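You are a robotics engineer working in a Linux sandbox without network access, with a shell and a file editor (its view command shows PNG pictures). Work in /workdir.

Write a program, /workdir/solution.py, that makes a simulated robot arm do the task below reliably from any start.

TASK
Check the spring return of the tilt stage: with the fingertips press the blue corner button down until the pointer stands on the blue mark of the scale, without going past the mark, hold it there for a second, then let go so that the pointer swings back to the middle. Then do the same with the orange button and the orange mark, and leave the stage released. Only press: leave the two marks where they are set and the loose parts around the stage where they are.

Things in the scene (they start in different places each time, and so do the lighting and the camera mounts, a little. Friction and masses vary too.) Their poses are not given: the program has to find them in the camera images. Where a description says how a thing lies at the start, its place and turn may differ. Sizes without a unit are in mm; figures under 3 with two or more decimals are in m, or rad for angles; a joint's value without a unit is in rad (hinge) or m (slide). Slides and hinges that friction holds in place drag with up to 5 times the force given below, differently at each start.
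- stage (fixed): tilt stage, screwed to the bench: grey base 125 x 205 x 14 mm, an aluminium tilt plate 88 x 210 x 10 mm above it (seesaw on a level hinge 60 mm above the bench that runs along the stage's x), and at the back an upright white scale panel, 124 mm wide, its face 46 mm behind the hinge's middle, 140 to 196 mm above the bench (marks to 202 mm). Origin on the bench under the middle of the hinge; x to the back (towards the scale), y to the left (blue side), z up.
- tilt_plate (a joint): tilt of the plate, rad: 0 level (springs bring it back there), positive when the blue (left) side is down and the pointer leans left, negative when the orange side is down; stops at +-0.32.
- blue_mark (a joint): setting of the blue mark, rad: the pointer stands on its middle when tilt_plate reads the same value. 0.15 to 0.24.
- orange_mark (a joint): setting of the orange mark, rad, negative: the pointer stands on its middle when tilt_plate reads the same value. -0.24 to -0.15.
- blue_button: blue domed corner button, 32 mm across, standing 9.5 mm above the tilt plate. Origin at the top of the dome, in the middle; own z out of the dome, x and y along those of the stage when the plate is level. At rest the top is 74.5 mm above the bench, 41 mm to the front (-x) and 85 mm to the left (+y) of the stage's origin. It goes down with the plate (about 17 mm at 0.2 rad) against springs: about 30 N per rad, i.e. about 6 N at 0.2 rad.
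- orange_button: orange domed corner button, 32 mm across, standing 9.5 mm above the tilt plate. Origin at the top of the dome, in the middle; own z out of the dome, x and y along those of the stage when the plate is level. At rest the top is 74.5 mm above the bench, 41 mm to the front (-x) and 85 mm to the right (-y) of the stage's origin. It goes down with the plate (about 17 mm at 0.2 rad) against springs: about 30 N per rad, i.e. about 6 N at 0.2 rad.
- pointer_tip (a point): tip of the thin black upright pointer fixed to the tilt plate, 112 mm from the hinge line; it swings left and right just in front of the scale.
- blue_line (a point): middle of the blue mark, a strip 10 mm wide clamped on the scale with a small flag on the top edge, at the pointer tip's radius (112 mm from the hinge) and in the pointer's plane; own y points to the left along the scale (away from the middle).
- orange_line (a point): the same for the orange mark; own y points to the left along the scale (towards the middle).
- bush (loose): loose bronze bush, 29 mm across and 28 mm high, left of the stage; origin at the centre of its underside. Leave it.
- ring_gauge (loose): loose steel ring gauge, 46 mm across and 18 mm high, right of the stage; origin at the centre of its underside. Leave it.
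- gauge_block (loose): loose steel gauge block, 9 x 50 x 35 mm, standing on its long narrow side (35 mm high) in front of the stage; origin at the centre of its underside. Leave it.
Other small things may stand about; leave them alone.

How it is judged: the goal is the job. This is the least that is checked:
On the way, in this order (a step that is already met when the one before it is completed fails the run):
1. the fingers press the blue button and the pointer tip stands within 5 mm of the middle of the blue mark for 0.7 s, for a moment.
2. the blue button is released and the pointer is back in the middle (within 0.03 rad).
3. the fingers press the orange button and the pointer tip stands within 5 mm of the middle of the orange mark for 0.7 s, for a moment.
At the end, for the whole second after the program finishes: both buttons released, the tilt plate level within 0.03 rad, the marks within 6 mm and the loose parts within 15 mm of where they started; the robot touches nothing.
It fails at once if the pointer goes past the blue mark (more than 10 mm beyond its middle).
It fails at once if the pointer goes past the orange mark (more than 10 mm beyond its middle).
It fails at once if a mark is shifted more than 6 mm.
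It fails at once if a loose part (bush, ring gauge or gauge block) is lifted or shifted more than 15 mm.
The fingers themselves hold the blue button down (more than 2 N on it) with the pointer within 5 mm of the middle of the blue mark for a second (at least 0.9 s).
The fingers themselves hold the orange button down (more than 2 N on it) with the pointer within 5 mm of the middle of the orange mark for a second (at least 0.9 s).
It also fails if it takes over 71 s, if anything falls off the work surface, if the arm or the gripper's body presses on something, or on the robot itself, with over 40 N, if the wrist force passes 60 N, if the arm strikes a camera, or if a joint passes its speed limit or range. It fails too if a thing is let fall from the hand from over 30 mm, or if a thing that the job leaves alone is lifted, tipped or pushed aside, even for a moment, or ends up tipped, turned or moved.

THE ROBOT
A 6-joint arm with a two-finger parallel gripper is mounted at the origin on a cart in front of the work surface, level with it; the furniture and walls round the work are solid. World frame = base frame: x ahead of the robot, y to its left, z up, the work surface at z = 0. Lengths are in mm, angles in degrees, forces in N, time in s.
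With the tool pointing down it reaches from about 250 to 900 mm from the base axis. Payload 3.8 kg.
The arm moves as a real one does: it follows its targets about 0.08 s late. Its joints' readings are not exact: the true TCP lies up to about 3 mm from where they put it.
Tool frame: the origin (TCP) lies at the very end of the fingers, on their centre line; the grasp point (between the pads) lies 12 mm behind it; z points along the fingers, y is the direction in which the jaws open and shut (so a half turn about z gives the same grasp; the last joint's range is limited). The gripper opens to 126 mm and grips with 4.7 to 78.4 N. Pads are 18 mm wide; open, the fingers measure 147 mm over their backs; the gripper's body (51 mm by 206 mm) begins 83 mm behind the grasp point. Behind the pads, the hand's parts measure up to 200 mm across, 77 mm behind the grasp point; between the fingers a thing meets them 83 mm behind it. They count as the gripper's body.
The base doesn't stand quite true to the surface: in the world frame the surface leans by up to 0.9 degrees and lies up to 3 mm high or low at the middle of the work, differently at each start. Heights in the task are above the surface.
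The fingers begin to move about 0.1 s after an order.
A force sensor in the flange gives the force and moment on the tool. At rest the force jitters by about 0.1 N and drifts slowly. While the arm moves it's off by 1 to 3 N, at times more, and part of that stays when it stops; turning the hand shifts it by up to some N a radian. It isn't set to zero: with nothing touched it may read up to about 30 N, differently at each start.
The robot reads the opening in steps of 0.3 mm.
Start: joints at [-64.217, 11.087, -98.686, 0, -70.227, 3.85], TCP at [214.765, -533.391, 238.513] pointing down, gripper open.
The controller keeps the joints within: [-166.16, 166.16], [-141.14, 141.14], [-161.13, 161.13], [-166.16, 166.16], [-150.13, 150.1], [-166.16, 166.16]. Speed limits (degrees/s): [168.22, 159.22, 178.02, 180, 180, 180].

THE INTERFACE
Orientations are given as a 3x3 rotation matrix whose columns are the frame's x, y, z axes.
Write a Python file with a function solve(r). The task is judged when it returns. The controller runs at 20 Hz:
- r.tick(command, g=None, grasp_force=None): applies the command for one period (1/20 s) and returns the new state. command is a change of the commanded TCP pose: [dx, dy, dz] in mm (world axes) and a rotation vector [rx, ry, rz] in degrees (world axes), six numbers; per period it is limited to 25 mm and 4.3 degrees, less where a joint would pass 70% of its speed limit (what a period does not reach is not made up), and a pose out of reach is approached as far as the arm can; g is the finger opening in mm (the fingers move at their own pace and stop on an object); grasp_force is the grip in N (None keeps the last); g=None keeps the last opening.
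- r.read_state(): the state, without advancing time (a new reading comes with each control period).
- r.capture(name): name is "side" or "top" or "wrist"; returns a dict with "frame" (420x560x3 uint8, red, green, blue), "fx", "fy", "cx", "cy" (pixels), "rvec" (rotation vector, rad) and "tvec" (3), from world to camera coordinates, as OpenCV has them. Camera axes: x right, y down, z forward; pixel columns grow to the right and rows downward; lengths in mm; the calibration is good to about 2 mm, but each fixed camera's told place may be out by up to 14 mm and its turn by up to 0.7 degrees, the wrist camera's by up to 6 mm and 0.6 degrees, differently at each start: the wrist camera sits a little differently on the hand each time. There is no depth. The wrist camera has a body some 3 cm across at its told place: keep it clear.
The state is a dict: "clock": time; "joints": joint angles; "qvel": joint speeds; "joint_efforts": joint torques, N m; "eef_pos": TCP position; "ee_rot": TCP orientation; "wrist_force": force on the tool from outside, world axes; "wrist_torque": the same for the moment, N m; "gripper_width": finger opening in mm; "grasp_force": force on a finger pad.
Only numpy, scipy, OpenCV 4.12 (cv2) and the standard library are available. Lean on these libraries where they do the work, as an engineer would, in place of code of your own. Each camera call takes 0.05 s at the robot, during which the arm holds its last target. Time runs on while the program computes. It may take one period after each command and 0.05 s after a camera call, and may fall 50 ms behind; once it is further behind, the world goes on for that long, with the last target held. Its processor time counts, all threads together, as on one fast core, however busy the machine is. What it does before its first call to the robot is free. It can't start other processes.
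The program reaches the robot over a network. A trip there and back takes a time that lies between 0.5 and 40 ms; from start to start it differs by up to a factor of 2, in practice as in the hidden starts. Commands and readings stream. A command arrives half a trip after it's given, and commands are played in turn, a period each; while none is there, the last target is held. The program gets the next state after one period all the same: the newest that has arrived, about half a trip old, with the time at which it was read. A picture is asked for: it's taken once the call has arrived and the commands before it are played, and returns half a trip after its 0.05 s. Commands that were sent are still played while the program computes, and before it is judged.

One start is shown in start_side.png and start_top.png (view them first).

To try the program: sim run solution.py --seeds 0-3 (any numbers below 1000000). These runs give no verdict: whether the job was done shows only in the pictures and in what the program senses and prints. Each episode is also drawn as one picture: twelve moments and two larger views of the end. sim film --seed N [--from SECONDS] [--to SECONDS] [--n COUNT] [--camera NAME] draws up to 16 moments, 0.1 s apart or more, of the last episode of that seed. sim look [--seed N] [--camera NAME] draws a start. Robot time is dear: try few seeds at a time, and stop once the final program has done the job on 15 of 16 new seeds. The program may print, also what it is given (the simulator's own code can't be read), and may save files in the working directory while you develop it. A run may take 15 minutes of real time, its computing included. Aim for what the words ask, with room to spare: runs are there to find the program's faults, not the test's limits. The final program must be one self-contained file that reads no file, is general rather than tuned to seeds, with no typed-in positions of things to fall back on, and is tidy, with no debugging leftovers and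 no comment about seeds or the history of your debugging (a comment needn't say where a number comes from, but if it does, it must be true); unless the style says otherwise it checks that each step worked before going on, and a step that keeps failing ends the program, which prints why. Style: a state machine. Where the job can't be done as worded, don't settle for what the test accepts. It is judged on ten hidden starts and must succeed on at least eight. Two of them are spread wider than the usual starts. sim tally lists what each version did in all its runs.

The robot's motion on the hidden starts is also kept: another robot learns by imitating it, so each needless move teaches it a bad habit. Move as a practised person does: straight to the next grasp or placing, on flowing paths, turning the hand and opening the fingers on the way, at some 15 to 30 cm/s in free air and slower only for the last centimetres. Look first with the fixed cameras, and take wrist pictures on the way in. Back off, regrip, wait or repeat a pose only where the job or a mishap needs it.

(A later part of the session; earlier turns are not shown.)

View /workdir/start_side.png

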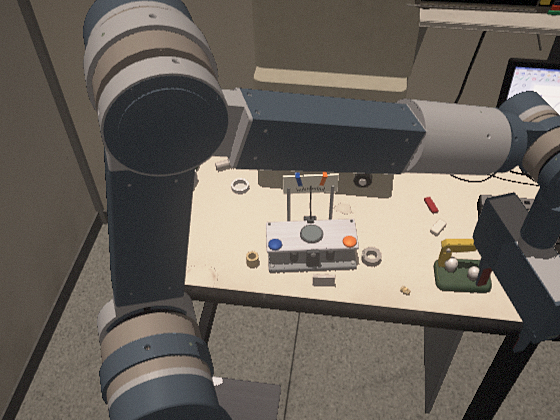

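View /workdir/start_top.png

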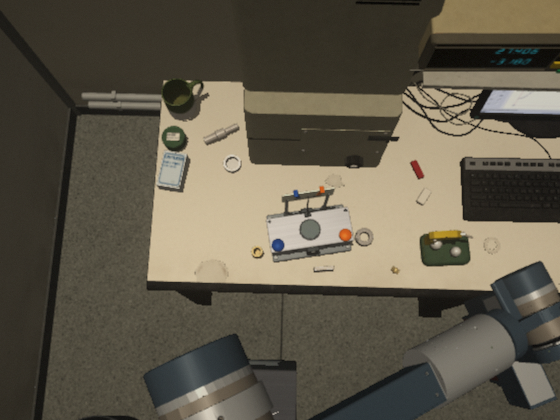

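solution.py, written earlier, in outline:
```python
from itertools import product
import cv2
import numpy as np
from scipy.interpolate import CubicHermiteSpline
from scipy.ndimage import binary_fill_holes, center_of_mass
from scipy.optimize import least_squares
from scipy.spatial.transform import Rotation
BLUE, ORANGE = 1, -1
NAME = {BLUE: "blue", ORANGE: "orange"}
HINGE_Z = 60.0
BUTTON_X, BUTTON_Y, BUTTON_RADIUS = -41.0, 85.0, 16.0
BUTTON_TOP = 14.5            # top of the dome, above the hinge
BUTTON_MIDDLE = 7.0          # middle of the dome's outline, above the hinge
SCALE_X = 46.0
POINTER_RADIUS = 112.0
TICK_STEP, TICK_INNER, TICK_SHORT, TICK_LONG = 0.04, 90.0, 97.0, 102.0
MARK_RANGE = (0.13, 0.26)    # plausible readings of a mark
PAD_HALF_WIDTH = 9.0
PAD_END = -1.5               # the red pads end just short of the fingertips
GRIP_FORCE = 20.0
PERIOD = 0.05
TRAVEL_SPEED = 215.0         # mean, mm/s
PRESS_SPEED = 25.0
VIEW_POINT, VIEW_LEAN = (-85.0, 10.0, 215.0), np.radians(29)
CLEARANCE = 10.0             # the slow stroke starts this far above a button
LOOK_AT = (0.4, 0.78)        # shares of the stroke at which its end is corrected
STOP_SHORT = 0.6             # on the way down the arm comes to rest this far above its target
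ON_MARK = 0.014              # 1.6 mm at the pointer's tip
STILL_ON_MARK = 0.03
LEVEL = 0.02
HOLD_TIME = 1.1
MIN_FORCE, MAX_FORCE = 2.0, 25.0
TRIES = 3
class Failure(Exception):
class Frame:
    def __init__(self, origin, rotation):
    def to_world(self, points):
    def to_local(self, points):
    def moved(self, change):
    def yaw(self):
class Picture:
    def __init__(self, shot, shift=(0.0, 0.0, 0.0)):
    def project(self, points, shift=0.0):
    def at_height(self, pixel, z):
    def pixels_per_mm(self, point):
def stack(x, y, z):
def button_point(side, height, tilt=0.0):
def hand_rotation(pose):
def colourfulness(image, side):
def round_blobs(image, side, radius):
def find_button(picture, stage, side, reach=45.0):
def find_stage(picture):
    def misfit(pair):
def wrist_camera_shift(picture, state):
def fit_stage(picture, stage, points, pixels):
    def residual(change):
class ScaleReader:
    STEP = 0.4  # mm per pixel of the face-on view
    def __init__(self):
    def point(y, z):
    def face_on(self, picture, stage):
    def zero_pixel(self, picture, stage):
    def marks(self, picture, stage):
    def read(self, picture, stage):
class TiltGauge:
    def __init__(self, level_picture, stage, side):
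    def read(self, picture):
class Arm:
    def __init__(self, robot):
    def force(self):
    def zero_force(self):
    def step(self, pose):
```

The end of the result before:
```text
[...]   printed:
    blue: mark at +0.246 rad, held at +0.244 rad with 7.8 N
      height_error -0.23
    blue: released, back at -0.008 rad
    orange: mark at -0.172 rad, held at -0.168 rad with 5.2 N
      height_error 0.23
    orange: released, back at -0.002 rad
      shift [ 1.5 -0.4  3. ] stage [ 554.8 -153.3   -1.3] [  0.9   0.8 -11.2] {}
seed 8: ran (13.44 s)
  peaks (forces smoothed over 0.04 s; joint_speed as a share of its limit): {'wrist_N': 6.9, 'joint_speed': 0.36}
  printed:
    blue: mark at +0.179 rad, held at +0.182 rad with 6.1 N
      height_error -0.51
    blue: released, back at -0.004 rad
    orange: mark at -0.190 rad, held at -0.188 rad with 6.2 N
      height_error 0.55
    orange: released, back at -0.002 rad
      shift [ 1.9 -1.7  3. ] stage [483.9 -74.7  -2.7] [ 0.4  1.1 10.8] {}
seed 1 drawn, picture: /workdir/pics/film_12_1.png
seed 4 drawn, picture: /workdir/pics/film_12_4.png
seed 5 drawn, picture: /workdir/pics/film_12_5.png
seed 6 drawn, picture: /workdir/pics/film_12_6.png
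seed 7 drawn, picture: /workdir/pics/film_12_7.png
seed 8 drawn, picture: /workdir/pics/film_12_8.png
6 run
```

```bash
cd /workdir; cat > w.py <<'E'
import pickle,glob
from solution import *
ims=[]
for f in sorted(glob.glob('d/r_*')):
    L,P,O,S,M,sh=pickle.load(open(f,'rb'))
    c=[c for n,c,s in P if n=='wrist'][-1]; p=Picture(c,sh); st=Frame(O,S)
    im=cv2.convertScaleAbs(cv2.resize(c['frame'][:170,:240,::-1],None,fx=3,fy=3),alpha=1.7)
    for d,col in((0,(0,255,0)),(-.045,(0,0,255)),(.045,(0,255,255))):
        a=M[-1]+d; u=p.project(st.to_world(stack(40,112*np.sin(a),60+112*np.cos(a)))); cv2.circle(im,tuple(np.int32(u*3+1).tolist()),5,col,-1)
    for k in range(-8,0):
        a=k*.04; u=p.project(st.to_world(stack(46,90*np.sin(a),60+90*np.cos(a)))); cv2.circle(im,tuple(np.int32(u*3+1).tolist()),3,(255,0,255),-1)
    ims.append(im)
cv2.imwrite('a.png',np.vstack([np.hstack(ims[:3]),np.hstack(ims[3:6])]))
E
python3 w.py
```

View /workdir/a.png

View /workdir/pics/film_12_1.png

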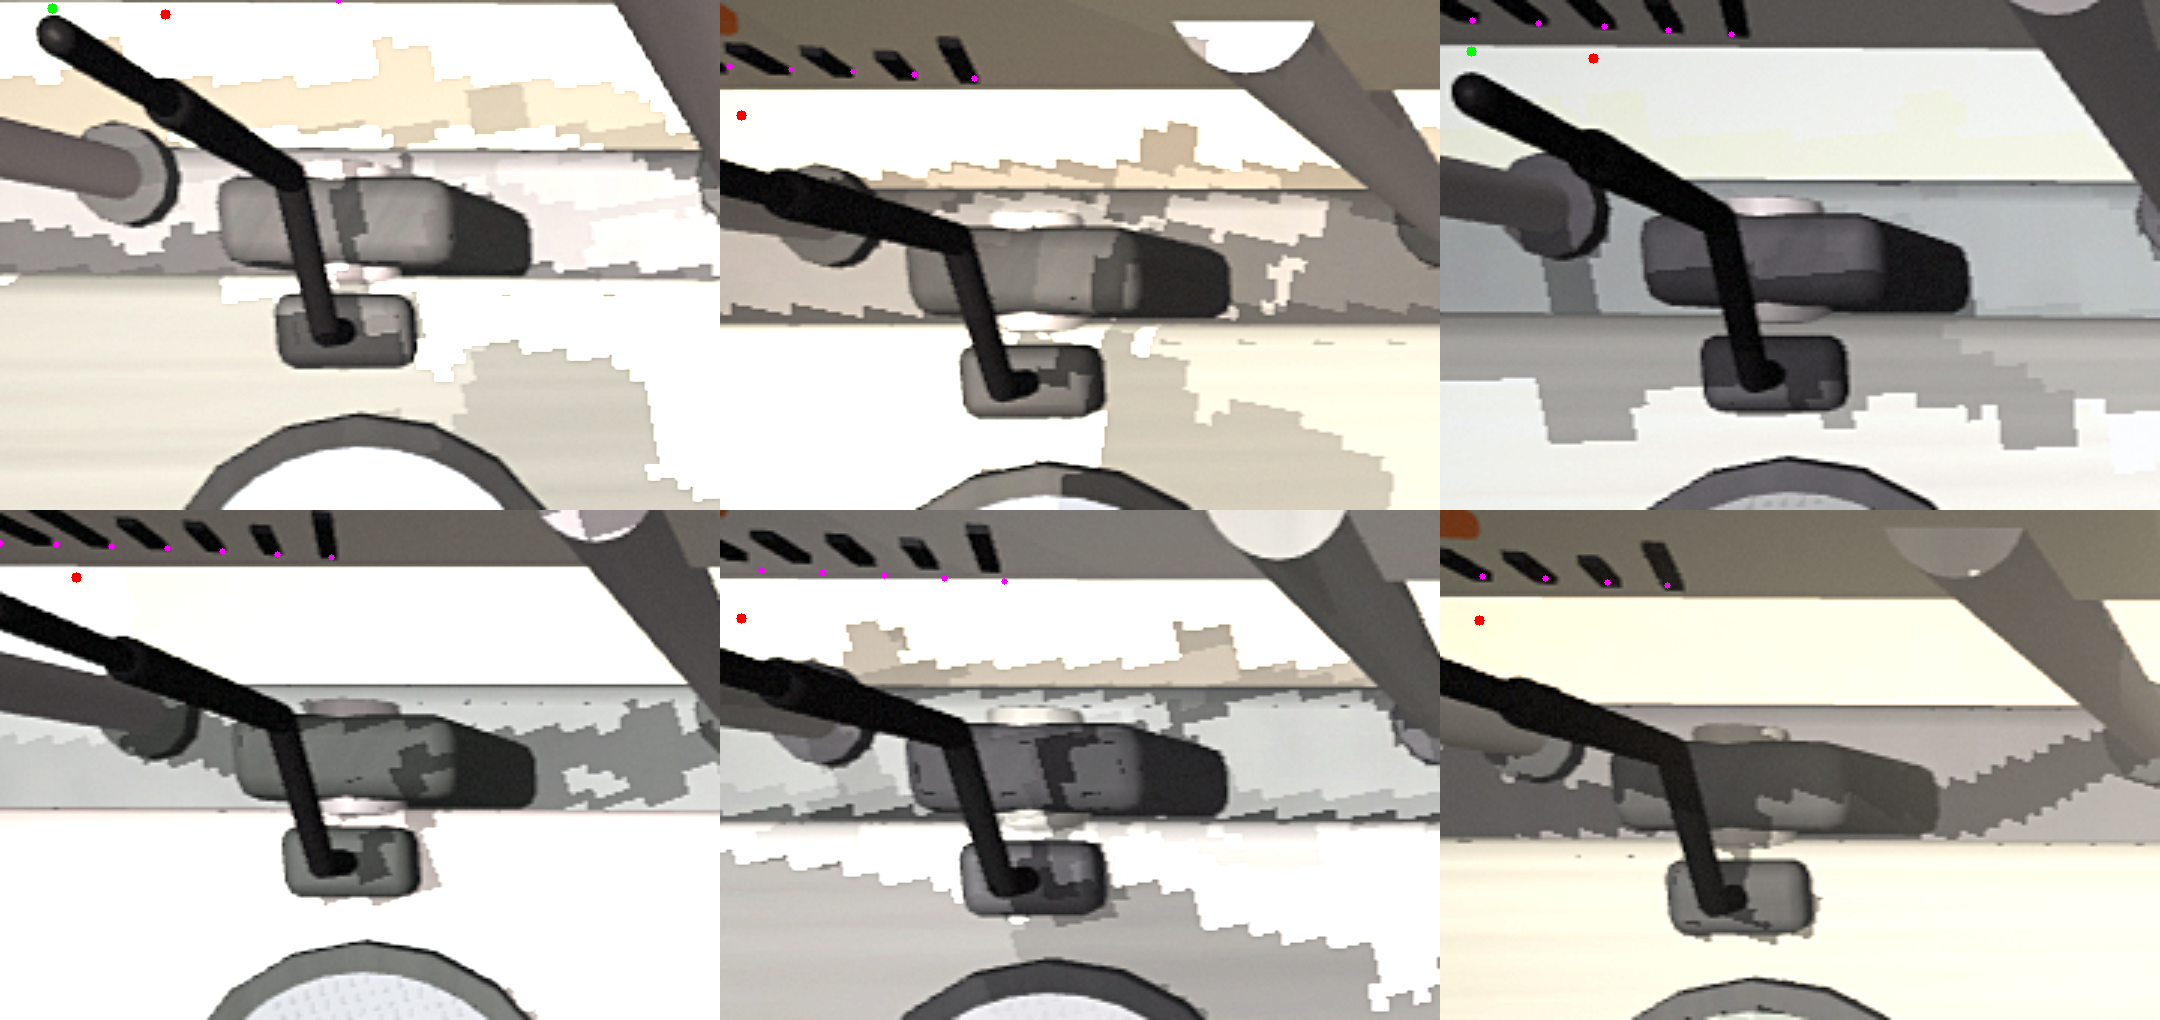

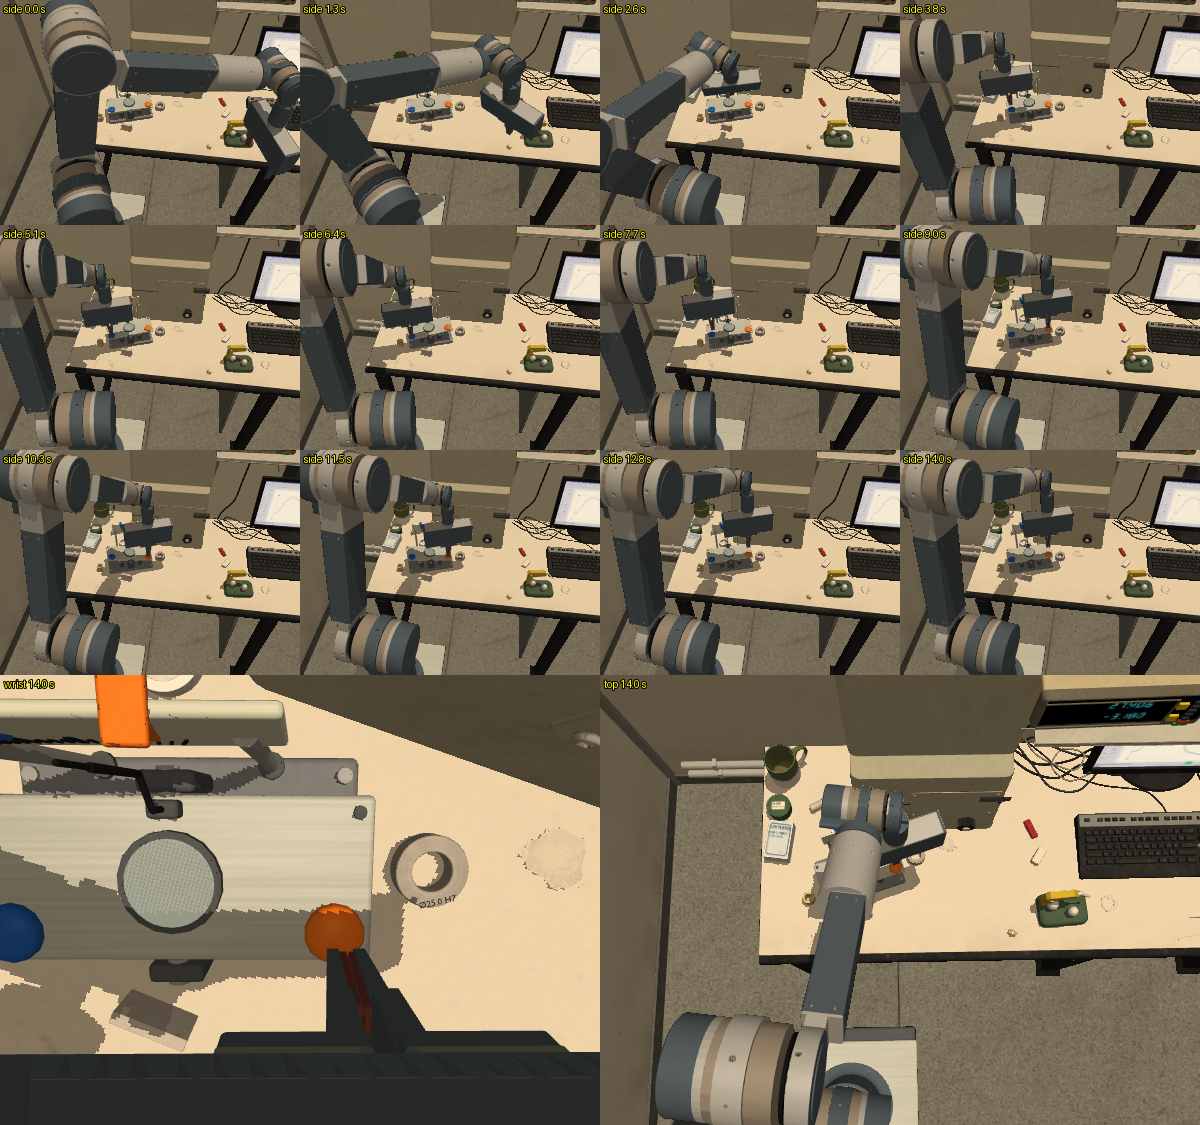

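```bash
cd /workdir; cat > g.py <<'E'
import pickle,glob
from solution import *
rd=ScaleReader(); rng=np.random.default_rng(0)
for f in sorted(glob.glob('d/r_*')):
    L,P,O,S,M,sh=pickle.load(open(f,'rb')); out=[]
    for gain,veil in((1,(0,0,0)),(.5,(0,0,0)),(1.5,(0,0,0)),(.9,(30,27,22)),(.9,(20,24,30))):
        mod=lambda c:dict(c,frame=np.uint8(np.clip(c['frame']*gain+np.array(veil)+rng.normal(0,1.5,c['frame'].shape),0,255)))
        W=[(mod(c),s) for n,c,s in P if n=='wrist']; Sd=[Picture(mod(c)) for n,c,s in P if n=='side']
        st=find_stage(Picture(mod(P[0][1]))); s2=wrist_camera_shift(Picture(W[0][0]),W[0][1])
        r=st and rd.read(Picture(W[1][0],sh),st)
        t=TiltGauge(Sd[0],Frame(O,S),-1).read(Sd[3]),TiltGauge(Sd[5],Frame(O,S),1).read(Sd[-2])
        out.append((st is not None,None if s2 is None else round(float(abs(s2-sh).max()),1),r and round(max(abs(r[1][k]-M[k]) for k in M),3),[x and round(float(x),3) for x in t]))
    print(f,*out,sep='\n  ')
E
python3 g.py
(cat solution.py; cat <<'E'

STOP_SHORT=3.5
class J(Job):
    def cross_over(s):
        global STOP_SHORT
        n=super().cross_over(); STOP_SHORT=.6; s.real=s.gauge; s.gauge=type('B',(),{'read':lambda a,p:print('   true',s.real.read(p))})(); return n
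def solve(r):
    j=J(r); j.run(); print(j.failures)
E
) > dev2.py; sim run dev2.py --seeds 9; sed -n '/^class Job/,$p' solution.py
```

```text
d/r_467_-106.pkl
  (True, 0.0, 0.0, [0.186, -0.202])
  (True, 0.0, 0.001, [0.184, -0.202])
  (True, 0.0, 0.0, [0.188, -0.202])
  (True, 0.0, 0.001, [0.186, -0.2])
  (True, 0.2, 0.0, [0.186, -0.202])
d/r_483_-74.pkl
  (True, 0.0, 0.0, [0.182, -0.186])
  (True, 0.0, 0.0, [0.18, -0.188])
  (True, 0.0, 0.0, [0.18, -0.186])
  (True, 0.0, 0.002, [0.18, -0.188])
  (True, 0.0, 0.0, [0.182, -0.188])
d/r_533_-263.pkl
  (True, 0.0, 0.001, [0.158, -0.214])
  (True, 0.0, 0.0, [0.156, -0.214])
  (True, 0.0, 0.0, [0.156, -0.214])
  (True, 0.0, 0.001, [0.158, -0.216])
  (True, 0.0, 0.0, [0.156, -0.214])
d/r_542_-132.pkl
  (True, 0.0, 0.0, [0.244, -0.162])
  (True, 0.0, 0.001, [0.244, -0.162])
  (True, 0.0, 0.0, [0.242, -0.162])
  (True, 0.0, 0.011, [0.242, -0.164])
  (True, 0.2, 0.001, [0.242, -0.164])
d/r_554_-153.pkl
  (True, 0.0, 0.0, [0.244, -0.166])
  (True, 0.0, 0.0, [0.244, -0.166])
  (True, 0.0, 0.0, [0.246, -0.166])
  (True, 0.0, 0.001, [0.242, -0.168])
  (True, 0.0, 0.0, [0.244, -0.166])
d/r_576_-21.pkl
  (True, 0.0, 0.0, [0.164, -0.21])
  (True, 0.0, 0.0, [0.164, -0.21])
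  (True, 0.0, 0.001, [0.164, -0.21])
  (True, 0.0, 0.007, [0.164, -0.208])
  (True, 0.0, 0.002, [0.164, -0.214])
seed 9: ran (14.52 s)
  peaks (forces smoothed over 0.04 s; joint_speed as a share of its limit): {'wrist_N': 8.23, 'joint_speed': 0.34}
  printed:
    blue: mark at +0.182 rad, held at +0.184 rad with 4.8 N
    blue: released, back at +0.000 rad
       true -0.03999999999999998
    The side camera does not see the free button: going by the depth of the stroke.
       true -0.10599999999999998
    The side camera does not see the free button: going by the depth of the stroke.
       true -0.17999999999999997
    The side camera does not see the free button: going by the depth of the stroke.
       true -0.18199999999999997
    The side camera does not see the free button: going by the depth of the stroke.
    orange: mark at -0.181 rad, held at -0.175 rad with 6.0 N
       true 5.551115123125783e-17
    orange: released, but the side camera cannot confirm the return.
    {'the pointer does not come to the blue mark': 1}
seed 9 drawn, picture: /workdir/pics/film_13_9.png
1 run
class Job:
    """Each state is a method that does its step, checks it and returns the next state."""

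    def __init__(self, robot):
        self.reader = ScaleReader()
        self.arm = Arm(robot)
        self.side = BLUE
        self.stage = self.marks = self.gauge = self.camera_shift = None
        self.height_error = 0.0  # of the buttons, as far as the side camera has shown it
        self.tilt_seen = False
        self.failures = {}

    def run(self):
        state = self.locate
        try:
            while state:
                state = state()
        except Failure as failure:
            print(f"Stopped in state '{state.__name__}': {failure}")
            if self.marks:
                self.arm.velocity = np.zeros(5)
                self.arm.stop_at(self.arm.pose + [0, 0, 40, 0, 0], 0.8, guarded=False)

    def retry(self, reason):
        """Count a failed check; the job ends when the same one keeps failing."""
        self.failures[reason] = self.failures.get(reason, 0) + 1
        if self.failures[reason] >= TRIES:
            raise Failure(reason)

    def pose(self, point, lean=0.0):
        return np.append(self.stage.to_world(point), [self.stage.yaw, lean])

    def velocity(self, vector):
        return np.append(self.stage.rotation @ vector, [0.0, 0.0])

    def over_button(self, height):
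        return self.pose(button_point(self.side, BUTTON_TOP + self.height_error + height))

    def on_button(self, tilt):
        """The pose in which the fingertips hold the plate at this tilt."""
        return self.pose(button_point(self.side, BUTTON_TOP, tilt) + [0, 0, self.height_error])

    def measure_tilt(self):
        """The tilt now and the fingertips' height; from that height alone if the view is blocked."""
        picture, height = self.arm.look("side")
        tilt = self.gauge.read(picture)
        self.tilt_seen = tilt is not None
        if not self.tilt_seen:
            print("The side camera does not see the free button: going by the depth of the stroke.")
            tilt = self.side * np.arcsin((self.on_button(0.0)[2] - height) / BUTTON_Y)
        return tilt, height

    def check_return(self):
        """Check that the plate is level again, and return the side picture that shows it."""
        while True:
            picture, _ = self.arm.look("side")
            tilt = self.gauge.read(picture)
            if tilt is None:
                print(f"{NAME[self.side]}: released, but the side camera cannot confirm the return.")
                return picture
            if abs(tilt) < LEVEL:
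                print(f"{NAME[self.side]}: released, back at {tilt:+.3f} rad")
                return picture
            self.retry(f"the plate does not come back level from the {NAME[self.side]} side")
            self.arm.wait(0.4)

    # States

    def locate(self):
        """Find the stage from above, and the wrist camera's true place from the open fingers."""
        self.stage = find_stage(self.arm.look("top")[0])
        if self.stage is None:
            self.retry("the top camera does not see the two buttons")
            return self.locate
        self.camera_shift = wrist_camera_shift(self.arm.look("wrist")[0], self.arm.state)
        if self.camera_shift is None:
            print("The finger pads are not seen: using the wrist camera's told place.")
            self.camera_shift = np.zeros(3)
        return self.approach

    def approach(self):
        """Swing in front of the scale, shutting the fingers, already heading for the blue button."""
        view = self.pose(VIEW_POINT, VIEW_LEAN)
        duration = np.linalg.norm(view[:3] - self.arm.pose[:3]) / TRAVEL_SPEED
        self.arm.follow((duration, view, self.velocity([35.0, 90.0, -45.0])))
        return self.read_marks

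    def read_marks(self):
        """Read the marks and refine the stage's place; failing that, look from farther off."""
        reading = self.reader.read(self.arm.look("wrist", self.camera_shift)[0], self.stage)
        if reading is None:
            self.retry("the wrist camera cannot read the scale")
            self.arm.stop_at(self.arm.pose + self.velocity([-5.0, -15.0, 25.0]), 0.5)
            self.arm.wait(0.15)
            return self.read_marks
        self.stage, self.marks = reading
        return self.descend

    def descend(self):
        """Go down to the blue button, noting on the way where the orange one rests."""
        self.arm.follow((0.95, self.over_button(CLEARANCE + 12), self.velocity([0.0, 0.0, -70.0])))
        self.gauge = TiltGauge(self.arm.look("side")[0], self.stage, ORANGE)
        self.arm.follow((0.25, self.over_button(CLEARANCE), self.velocity([0.0, 0.0, -PRESS_SPEED])))
        if self.arm.state["gripper_width"] > 3:
            raise Failure("the fingers did not shut")
        return self.press

    def press(self):
        """One slow stroke, its end corrected by looks at the plate on the way down."""
        mark = self.marks[self.side]
        self.arm.zero_force()
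        for share in LOOK_AT:
            partway = self.on_button(share * mark)
            drop = self.arm.pose[2] - partway[2]
            if drop > 1:
                self.arm.follow((drop / PRESS_SPEED, partway, self.velocity([0.0, 0.0, -0.8 * PRESS_SPEED])))
                tilt, height = self.measure_tilt()
                self.height_error += height - self.on_button(tilt)[2]
        end = self.on_button(mark) - [0, 0, STOP_SHORT, 0, 0]
        self.arm.stop_at(end, max(0.25, 2 * abs(self.arm.pose[2] - end[2]) / PRESS_SPEED))
        return self.settle

    def settle(self):
        """Check that the pointer is on the mark, and make up what is missing."""
        mark = self.marks[self.side]
        self.arm.wait(0.2)
        tilt, height = self.measure_tilt()
        if abs(tilt - mark) <= ON_MARK:
            return self.hold
        self.retry(f"the pointer does not come to the {NAME[self.side]} mark")
        self.arm.creep_to(height + self.on_button(mark)[2] - self.on_button(tilt)[2])
        return self.settle

    def hold(self):
        """Keep still for a second, then check that the pointer has stayed on the mark."""
        mark = self.marks[self.side]
        self.arm.wait(HOLD_TIME)
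        tilt, _ = self.measure_tilt()
        force = self.arm.force()[2]
        if abs(tilt - mark) > STILL_ON_MARK or not (self.tilt_seen or force > MIN_FORCE):
            self.retry(f"the {NAME[self.side]} button does not stay held on its mark")
            return self.settle
        print(f"{NAME[self.side]}: mark at {mark:+.3f} rad, held at {tilt:+.3f} rad with {force:.1f} N")
        return self.cross_over if self.side == BLUE else self.withdraw

    def cross_over(self):
        """Let the blue button up and arc over to the orange one, checking the return on the way."""
        above = button_point(ORANGE, BUTTON_TOP + self.height_error + 32) + [0.0, 35.0, 0.0]
        self.arm.follow((0.5, self.over_button(16), self.velocity([0.0, -20.0, 90.0])),
                        (0.75, self.pose(above), self.velocity([0.0, -170.0, -25.0])))
        picture = self.check_return()
        self.side = ORANGE
        self.gauge = TiltGauge(picture, self.stage, BLUE)
        self.arm.follow((0.55, self.over_button(CLEARANCE), self.velocity([0.0, 0.0, -PRESS_SPEED])))
        return self.press

    def withdraw(self):
        """Let the orange button up and stop clear of the stage."""
        self.arm.stop_at(self.over_button(45), 0.9)
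        self.check_return()
        return None


def solve(r):
    Job(r).run()
```

```bash
cd /workdir; python3 - <<'E'
s=open('solution.py').read()
s=s.replace("    def velocity(self, vector):\n",'    def along(self, vector):\n        """A shift or a velocity of the hand, given along the stage\'s axes."""\n').replace("self.velocity([","self.along([")
open('solution.py','w').write(s)
E
sim run solution.py --seeds 100-107 | grep -v drawn
```

```text
seed 100: ran (13.71 s)
  peaks (forces smoothed over 0.04 s; joint_speed as a share of its limit): {'wrist_N': 8.95, 'joint_speed': 0.35}
  printed:
    blue: mark at +0.239 rad, held at +0.240 rad with 7.3 N
    blue: released, back at +0.000 rad
    orange: mark at -0.219 rad, held at -0.216 rad with 6.9 N
    orange: released, back at -0.002 rad
seed 101: ran (13.82 s)
  peaks (forces smoothed over 0.04 s; joint_speed as a share of its limit): {'wrist_N': 7.73, 'joint_speed': 0.31}
  printed:
    blue: mark at +0.189 rad, held at +0.186 rad with 6.4 N
    blue: released, back at -0.002 rad
    orange: mark at -0.214 rad, held at -0.206 rad with 6.9 N
    orange: released, back at +0.000 rad
seed 102: ran (13.57 s)
  peaks (forces smoothed over 0.04 s; joint_speed as a share of its limit): {'wrist_N': 8.55, 'joint_speed': 0.28}
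  printed:
    blue: mark at +0.240 rad, held at +0.242 rad with 6.9 N
    blue: released, back at -0.002 rad
    orange: mark at -0.230 rad, held at -0.224 rad with 7.8 N
    orange: released, back at +0.000 rad
seed 103: ran (12.91 s)
  peaks (forces smoothed over 0.04 s; joint_speed as a share of its limit): {'wrist_N': 8.48, 'joint_speed': 0.5}
  printed:
    blue: mark at +0.177 rad, held at +0.174 rad with 5.6 N
    blue: released, back at +0.002 rad
    orange: mark at -0.240 rad, held at -0.238 rad with 7.4 N
    orange: released, back at +0.000 rad
seed 104: ran (13.42 s)
  peaks (forces smoothed over 0.04 s; joint_speed as a share of its limit): {'wrist_N': 8.09, 'joint_speed': 0.35}
  printed:
    blue: mark at +0.191 rad, held at +0.188 rad with 6.3 N
    blue: released, back at -0.004 rad
    orange: mark at -0.222 rad, held at -0.216 rad with 6.2 N
    orange: released, back at +0.000 rad
seed 105: ran (14.22 s)
  peaks (forces smoothed over 0.04 s; joint_speed as a share of its limit): {'wrist_N': 7.79, 'joint_speed': 0.32}
  printed:
    blue: mark at +0.196 rad, held at +0.194 rad with 6.1 N
    blue: released, back at -0.002 rad
    orange: mark at -0.201 rad, held at -0.200 rad with 6.2 N
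    orange: released, back at -0.002 rad
seed 106: ran (13.37 s)
  peaks (forces smoothed over 0.04 s; joint_speed as a share of its limit): {'wrist_N': 8.56, 'joint_speed': 0.32}
  printed:
    blue: mark at +0.228 rad, held at +0.218 rad with 7.1 N
    blue: released, back at +0.000 rad
    orange: mark at -0.211 rad, held at -0.198 rad with 7.2 N
    orange: released, back at +0.000 rad
seed 107: ran (13.14 s)
  peaks (forces smoothed over 0.04 s; joint_speed as a share of its limit): {'wrist_N': 8.23, 'joint_speed': 0.39}
  printed:
    blue: mark at +0.181 rad, held at +0.180 rad with 5.6 N
    blue: released, back at +0.000 rad
    orange: mark at -0.217 rad, held at -0.204 rad with 6.3 N
    orange: released, back at +0.000 rad
8 run
```

```bash
cd /workdir; sim run solution.py --seeds 108-115 | grep -v drawn; sim tally; python3 - <<'E'
import cv2,glob,numpy as np
I=[cv2.resize(cv2.imread(glob.glob(f'pics/film_*_{s}.png')[0])[675:],None,fx=.55,fy=.55,interpolation=cv2.INTER_AREA) for s in range(100,116)]
I+=[I[0]*0]*2
cv2.imwrite('a.png',np.vstack([np.hstack(I[i:i+3]) for i in range(0,18,3)]))
E
```

View /workdir/a.png

```text
seed 108: ran (13.39 s)
  peaks (forces smoothed over 0.04 s; joint_speed as a share of its limit): {'wrist_N': 9.2, 'joint_speed': 0.3}
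  printed:
    blue: mark at +0.185 rad, held at +0.184 rad with 5.8 N
    blue: released, back at -0.008 rad
    orange: mark at -0.223 rad, held at -0.222 rad with 6.4 N
    orange: released, back at +0.000 rad
seed 109: ran (13.95 s)
  peaks (forces smoothed over 0.04 s; joint_speed as a share of its limit): {'wrist_N': 11.28, 'joint_speed': 0.33}
  printed:
    blue: mark at +0.243 rad, held at +0.244 rad with 7.8 N
    blue: released, back at -0.002 rad
    orange: mark at -0.231 rad, held at -0.234 rad with 7.5 N
    orange: released, back at +0.000 rad
seed 110: ran (13.59 s)
  peaks (forces smoothed over 0.04 s; joint_speed as a share of its limit): {'wrist_N': 6.86, 'joint_speed': 0.38}
  printed:
    blue: mark at +0.193 rad, held at +0.188 rad with 5.8 N
    blue: released, back at +0.000 rad
    orange: mark at -0.182 rad, held at -0.178 rad with 5.4 N
    orange: released, back at +0.000 rad
seed 111: ran (12.8 s)
  peaks (forces smoothed over 0.04 s; joint_speed as a share of its limit): {'wrist_N': 7.24, 'joint_speed': 0.42}
  printed:
    blue: mark at +0.181 rad, held at +0.178 rad with 5.8 N
    blue: released, back at +0.000 rad
    orange: mark at -0.195 rad, held at -0.192 rad with 6.5 N
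    orange: released, back at +0.000 rad
seed 112: ran (13.81 s)
  peaks (forces smoothed over 0.04 s; joint_speed as a share of its limit): {'wrist_N': 7.22, 'joint_speed': 0.35}
  printed:
    blue: mark at +0.175 rad, held at +0.176 rad with 5.1 N
    blue: released, back at +0.004 rad
    orange: mark at -0.170 rad, held at -0.172 rad with 4.9 N
    orange: released, back at +0.000 rad
seed 113: ran (13.69 s)
  peaks (forces smoothed over 0.04 s; joint_speed as a share of its limit): {'wrist_N': 7.78, 'joint_speed': 0.31}
  printed:
    blue: mark at +0.228 rad, held at +0.230 rad with 7.4 N
    blue: released, back at -0.002 rad
    orange: mark at -0.176 rad, held at -0.176 rad with 5.5 N
    orange: released, back at +0.000 rad
seed 114: ran (13.18 s)
  peaks (forces smoothed over 0.04 s; joint_speed as a share of its limit): {'wrist_N': 10.22, 'joint_speed': 0.45}
  printed:
    blue: mark at +0.227 rad, held at +0.228 rad with 7.3 N
    blue: released, back at +0.000 rad
    orange: mark at -0.240 rad, held at -0.230 rad with 6.6 N
    orange: released, back at +0.000 rad
seed 115: ran (13.04 s)
  peaks (forces smoothed over 0.04 s; joint_speed as a share of its limit): {'wrist_N': 7.44, 'joint_speed': 0.4}
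  printed:
    blue: mark at +0.213 rad, held at +0.208 rad with 5.8 N
    blue: released, back at -0.008 rad
    orange: mark at -0.167 rad, held at -0.164 rad with 4.7 N
    orange: released, back at +0.000 rad
8 run
version 1, probe.py: 1 runs, on seeds 0; peak wrist force 0 N, highest fall 0 mm, largest shift of a thing to be left alone 0 mm
version 2, probe.py: 1 runs, on seeds 0; peak wrist force 7 N, highest fall 0 mm, largest shift of a thing to be left alone 0 mm
version 3, dev.py: 4 runs, on seeds 1-4; peak wrist force 14 N, highest fall 0 mm, largest shift of a thing to be left alone 0 mm
version 4, dev.py: 6 runs, on seeds 1,4-8; peak wrist force 9 N, highest fall 0 mm, largest shift of a thing to be left alone 0 mm
version 5, dev2.py: 1 runs, on seeds 9; peak wrist force 8 N, highest fall 0 mm, largest shift of a thing to be left alone 0 mm
version 6, solution.py as it stands: 16 runs, on seeds 100-115; peak wrist force 11 N, highest fall 0 mm, largest shift of a thing to be left alone 0 mm
```

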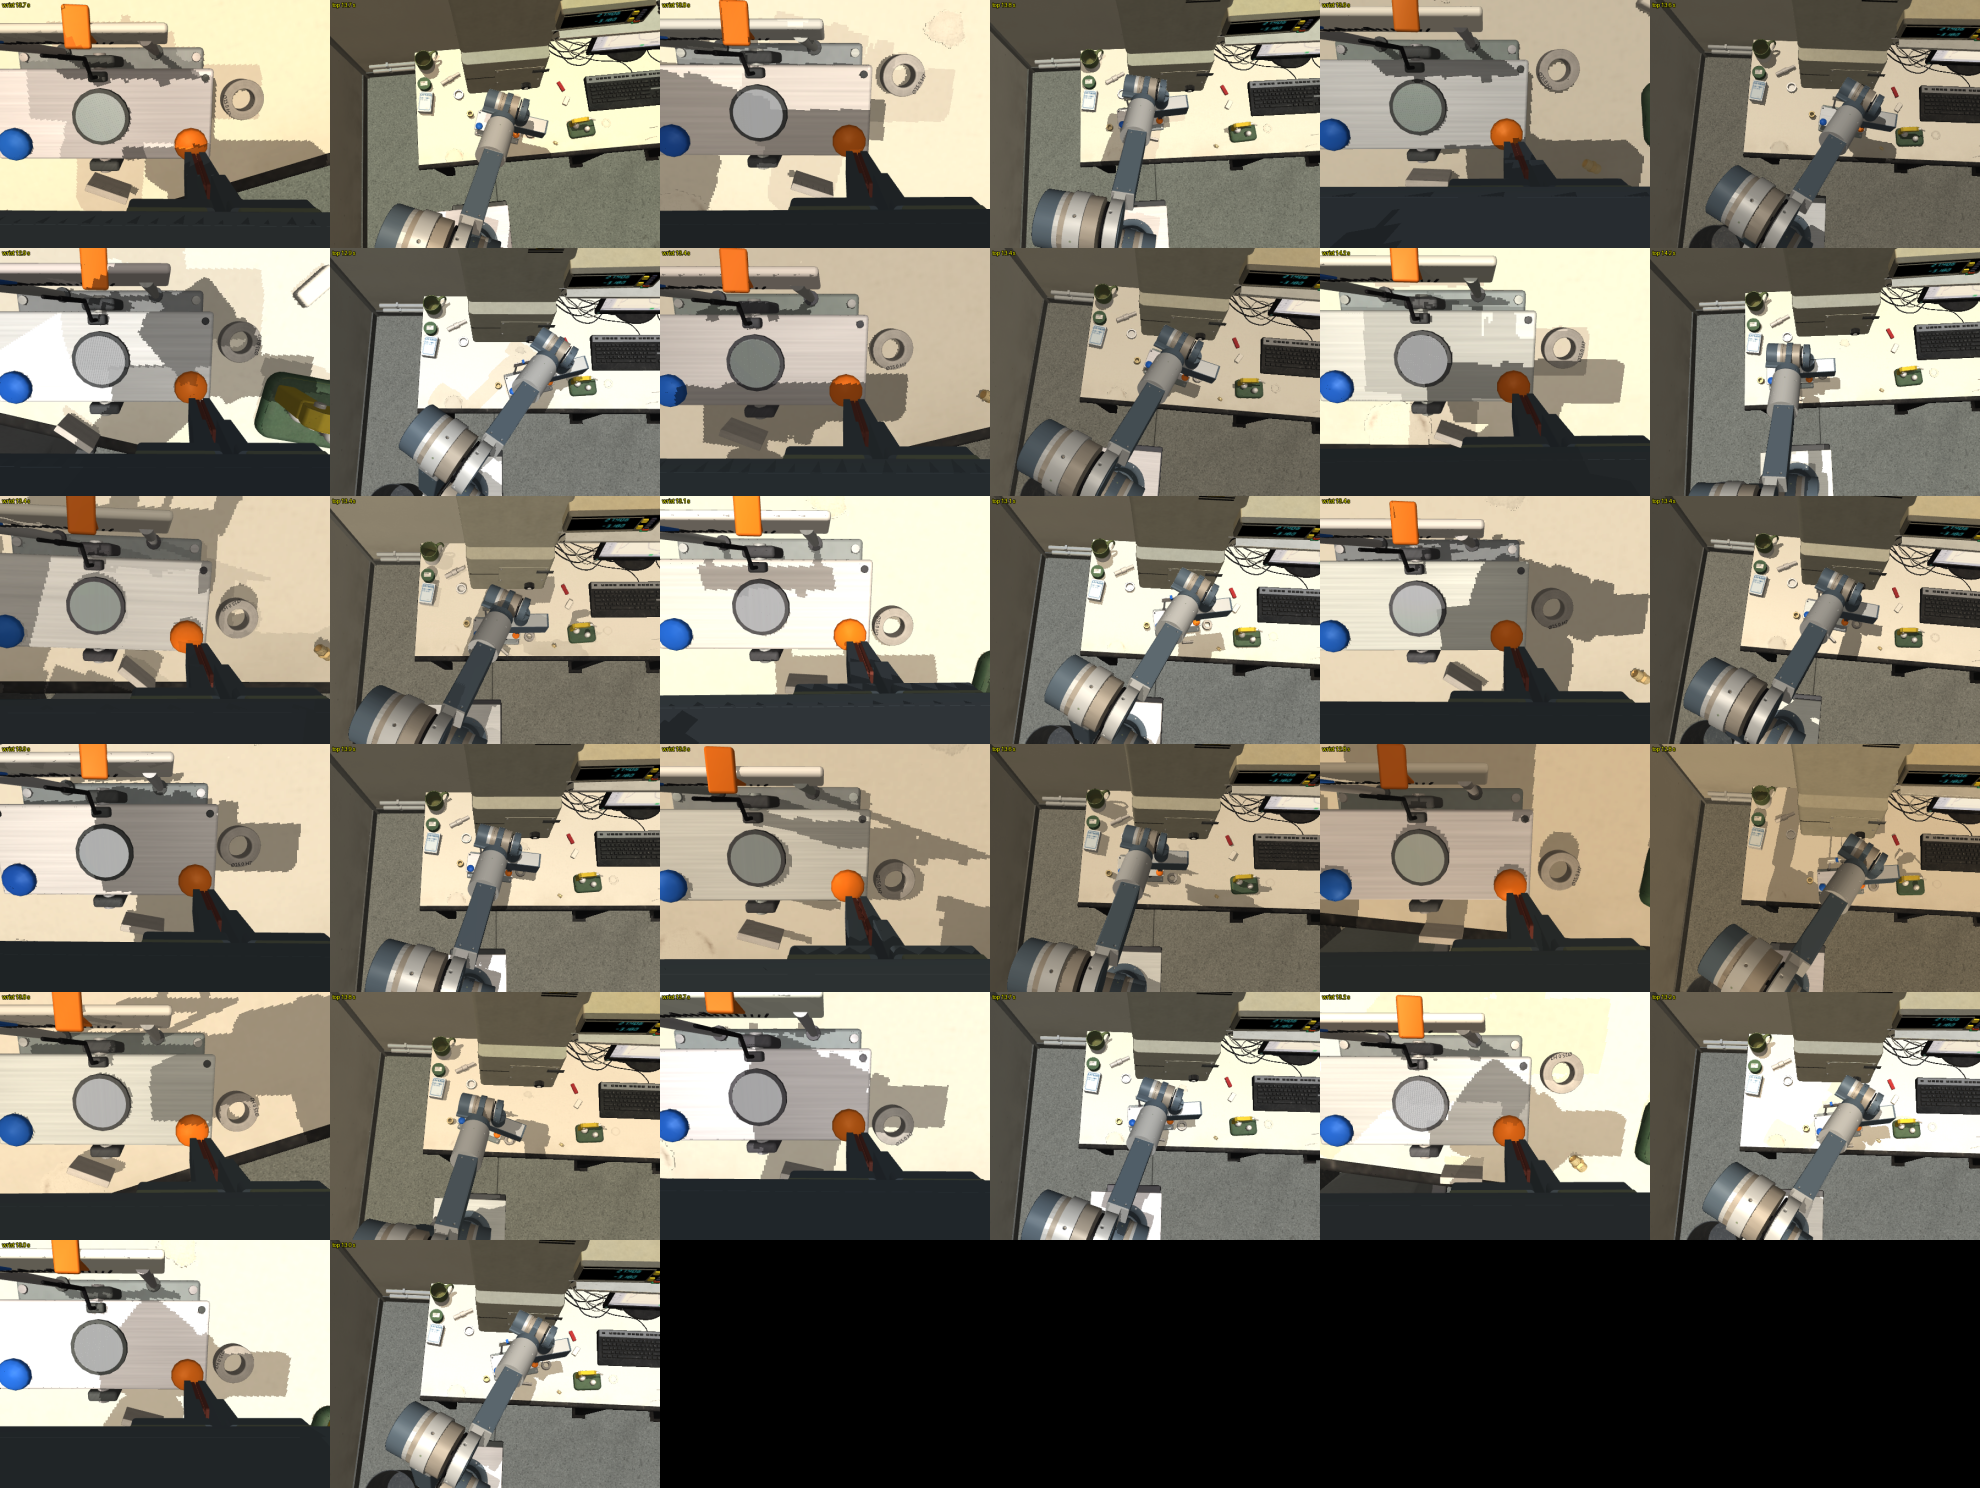

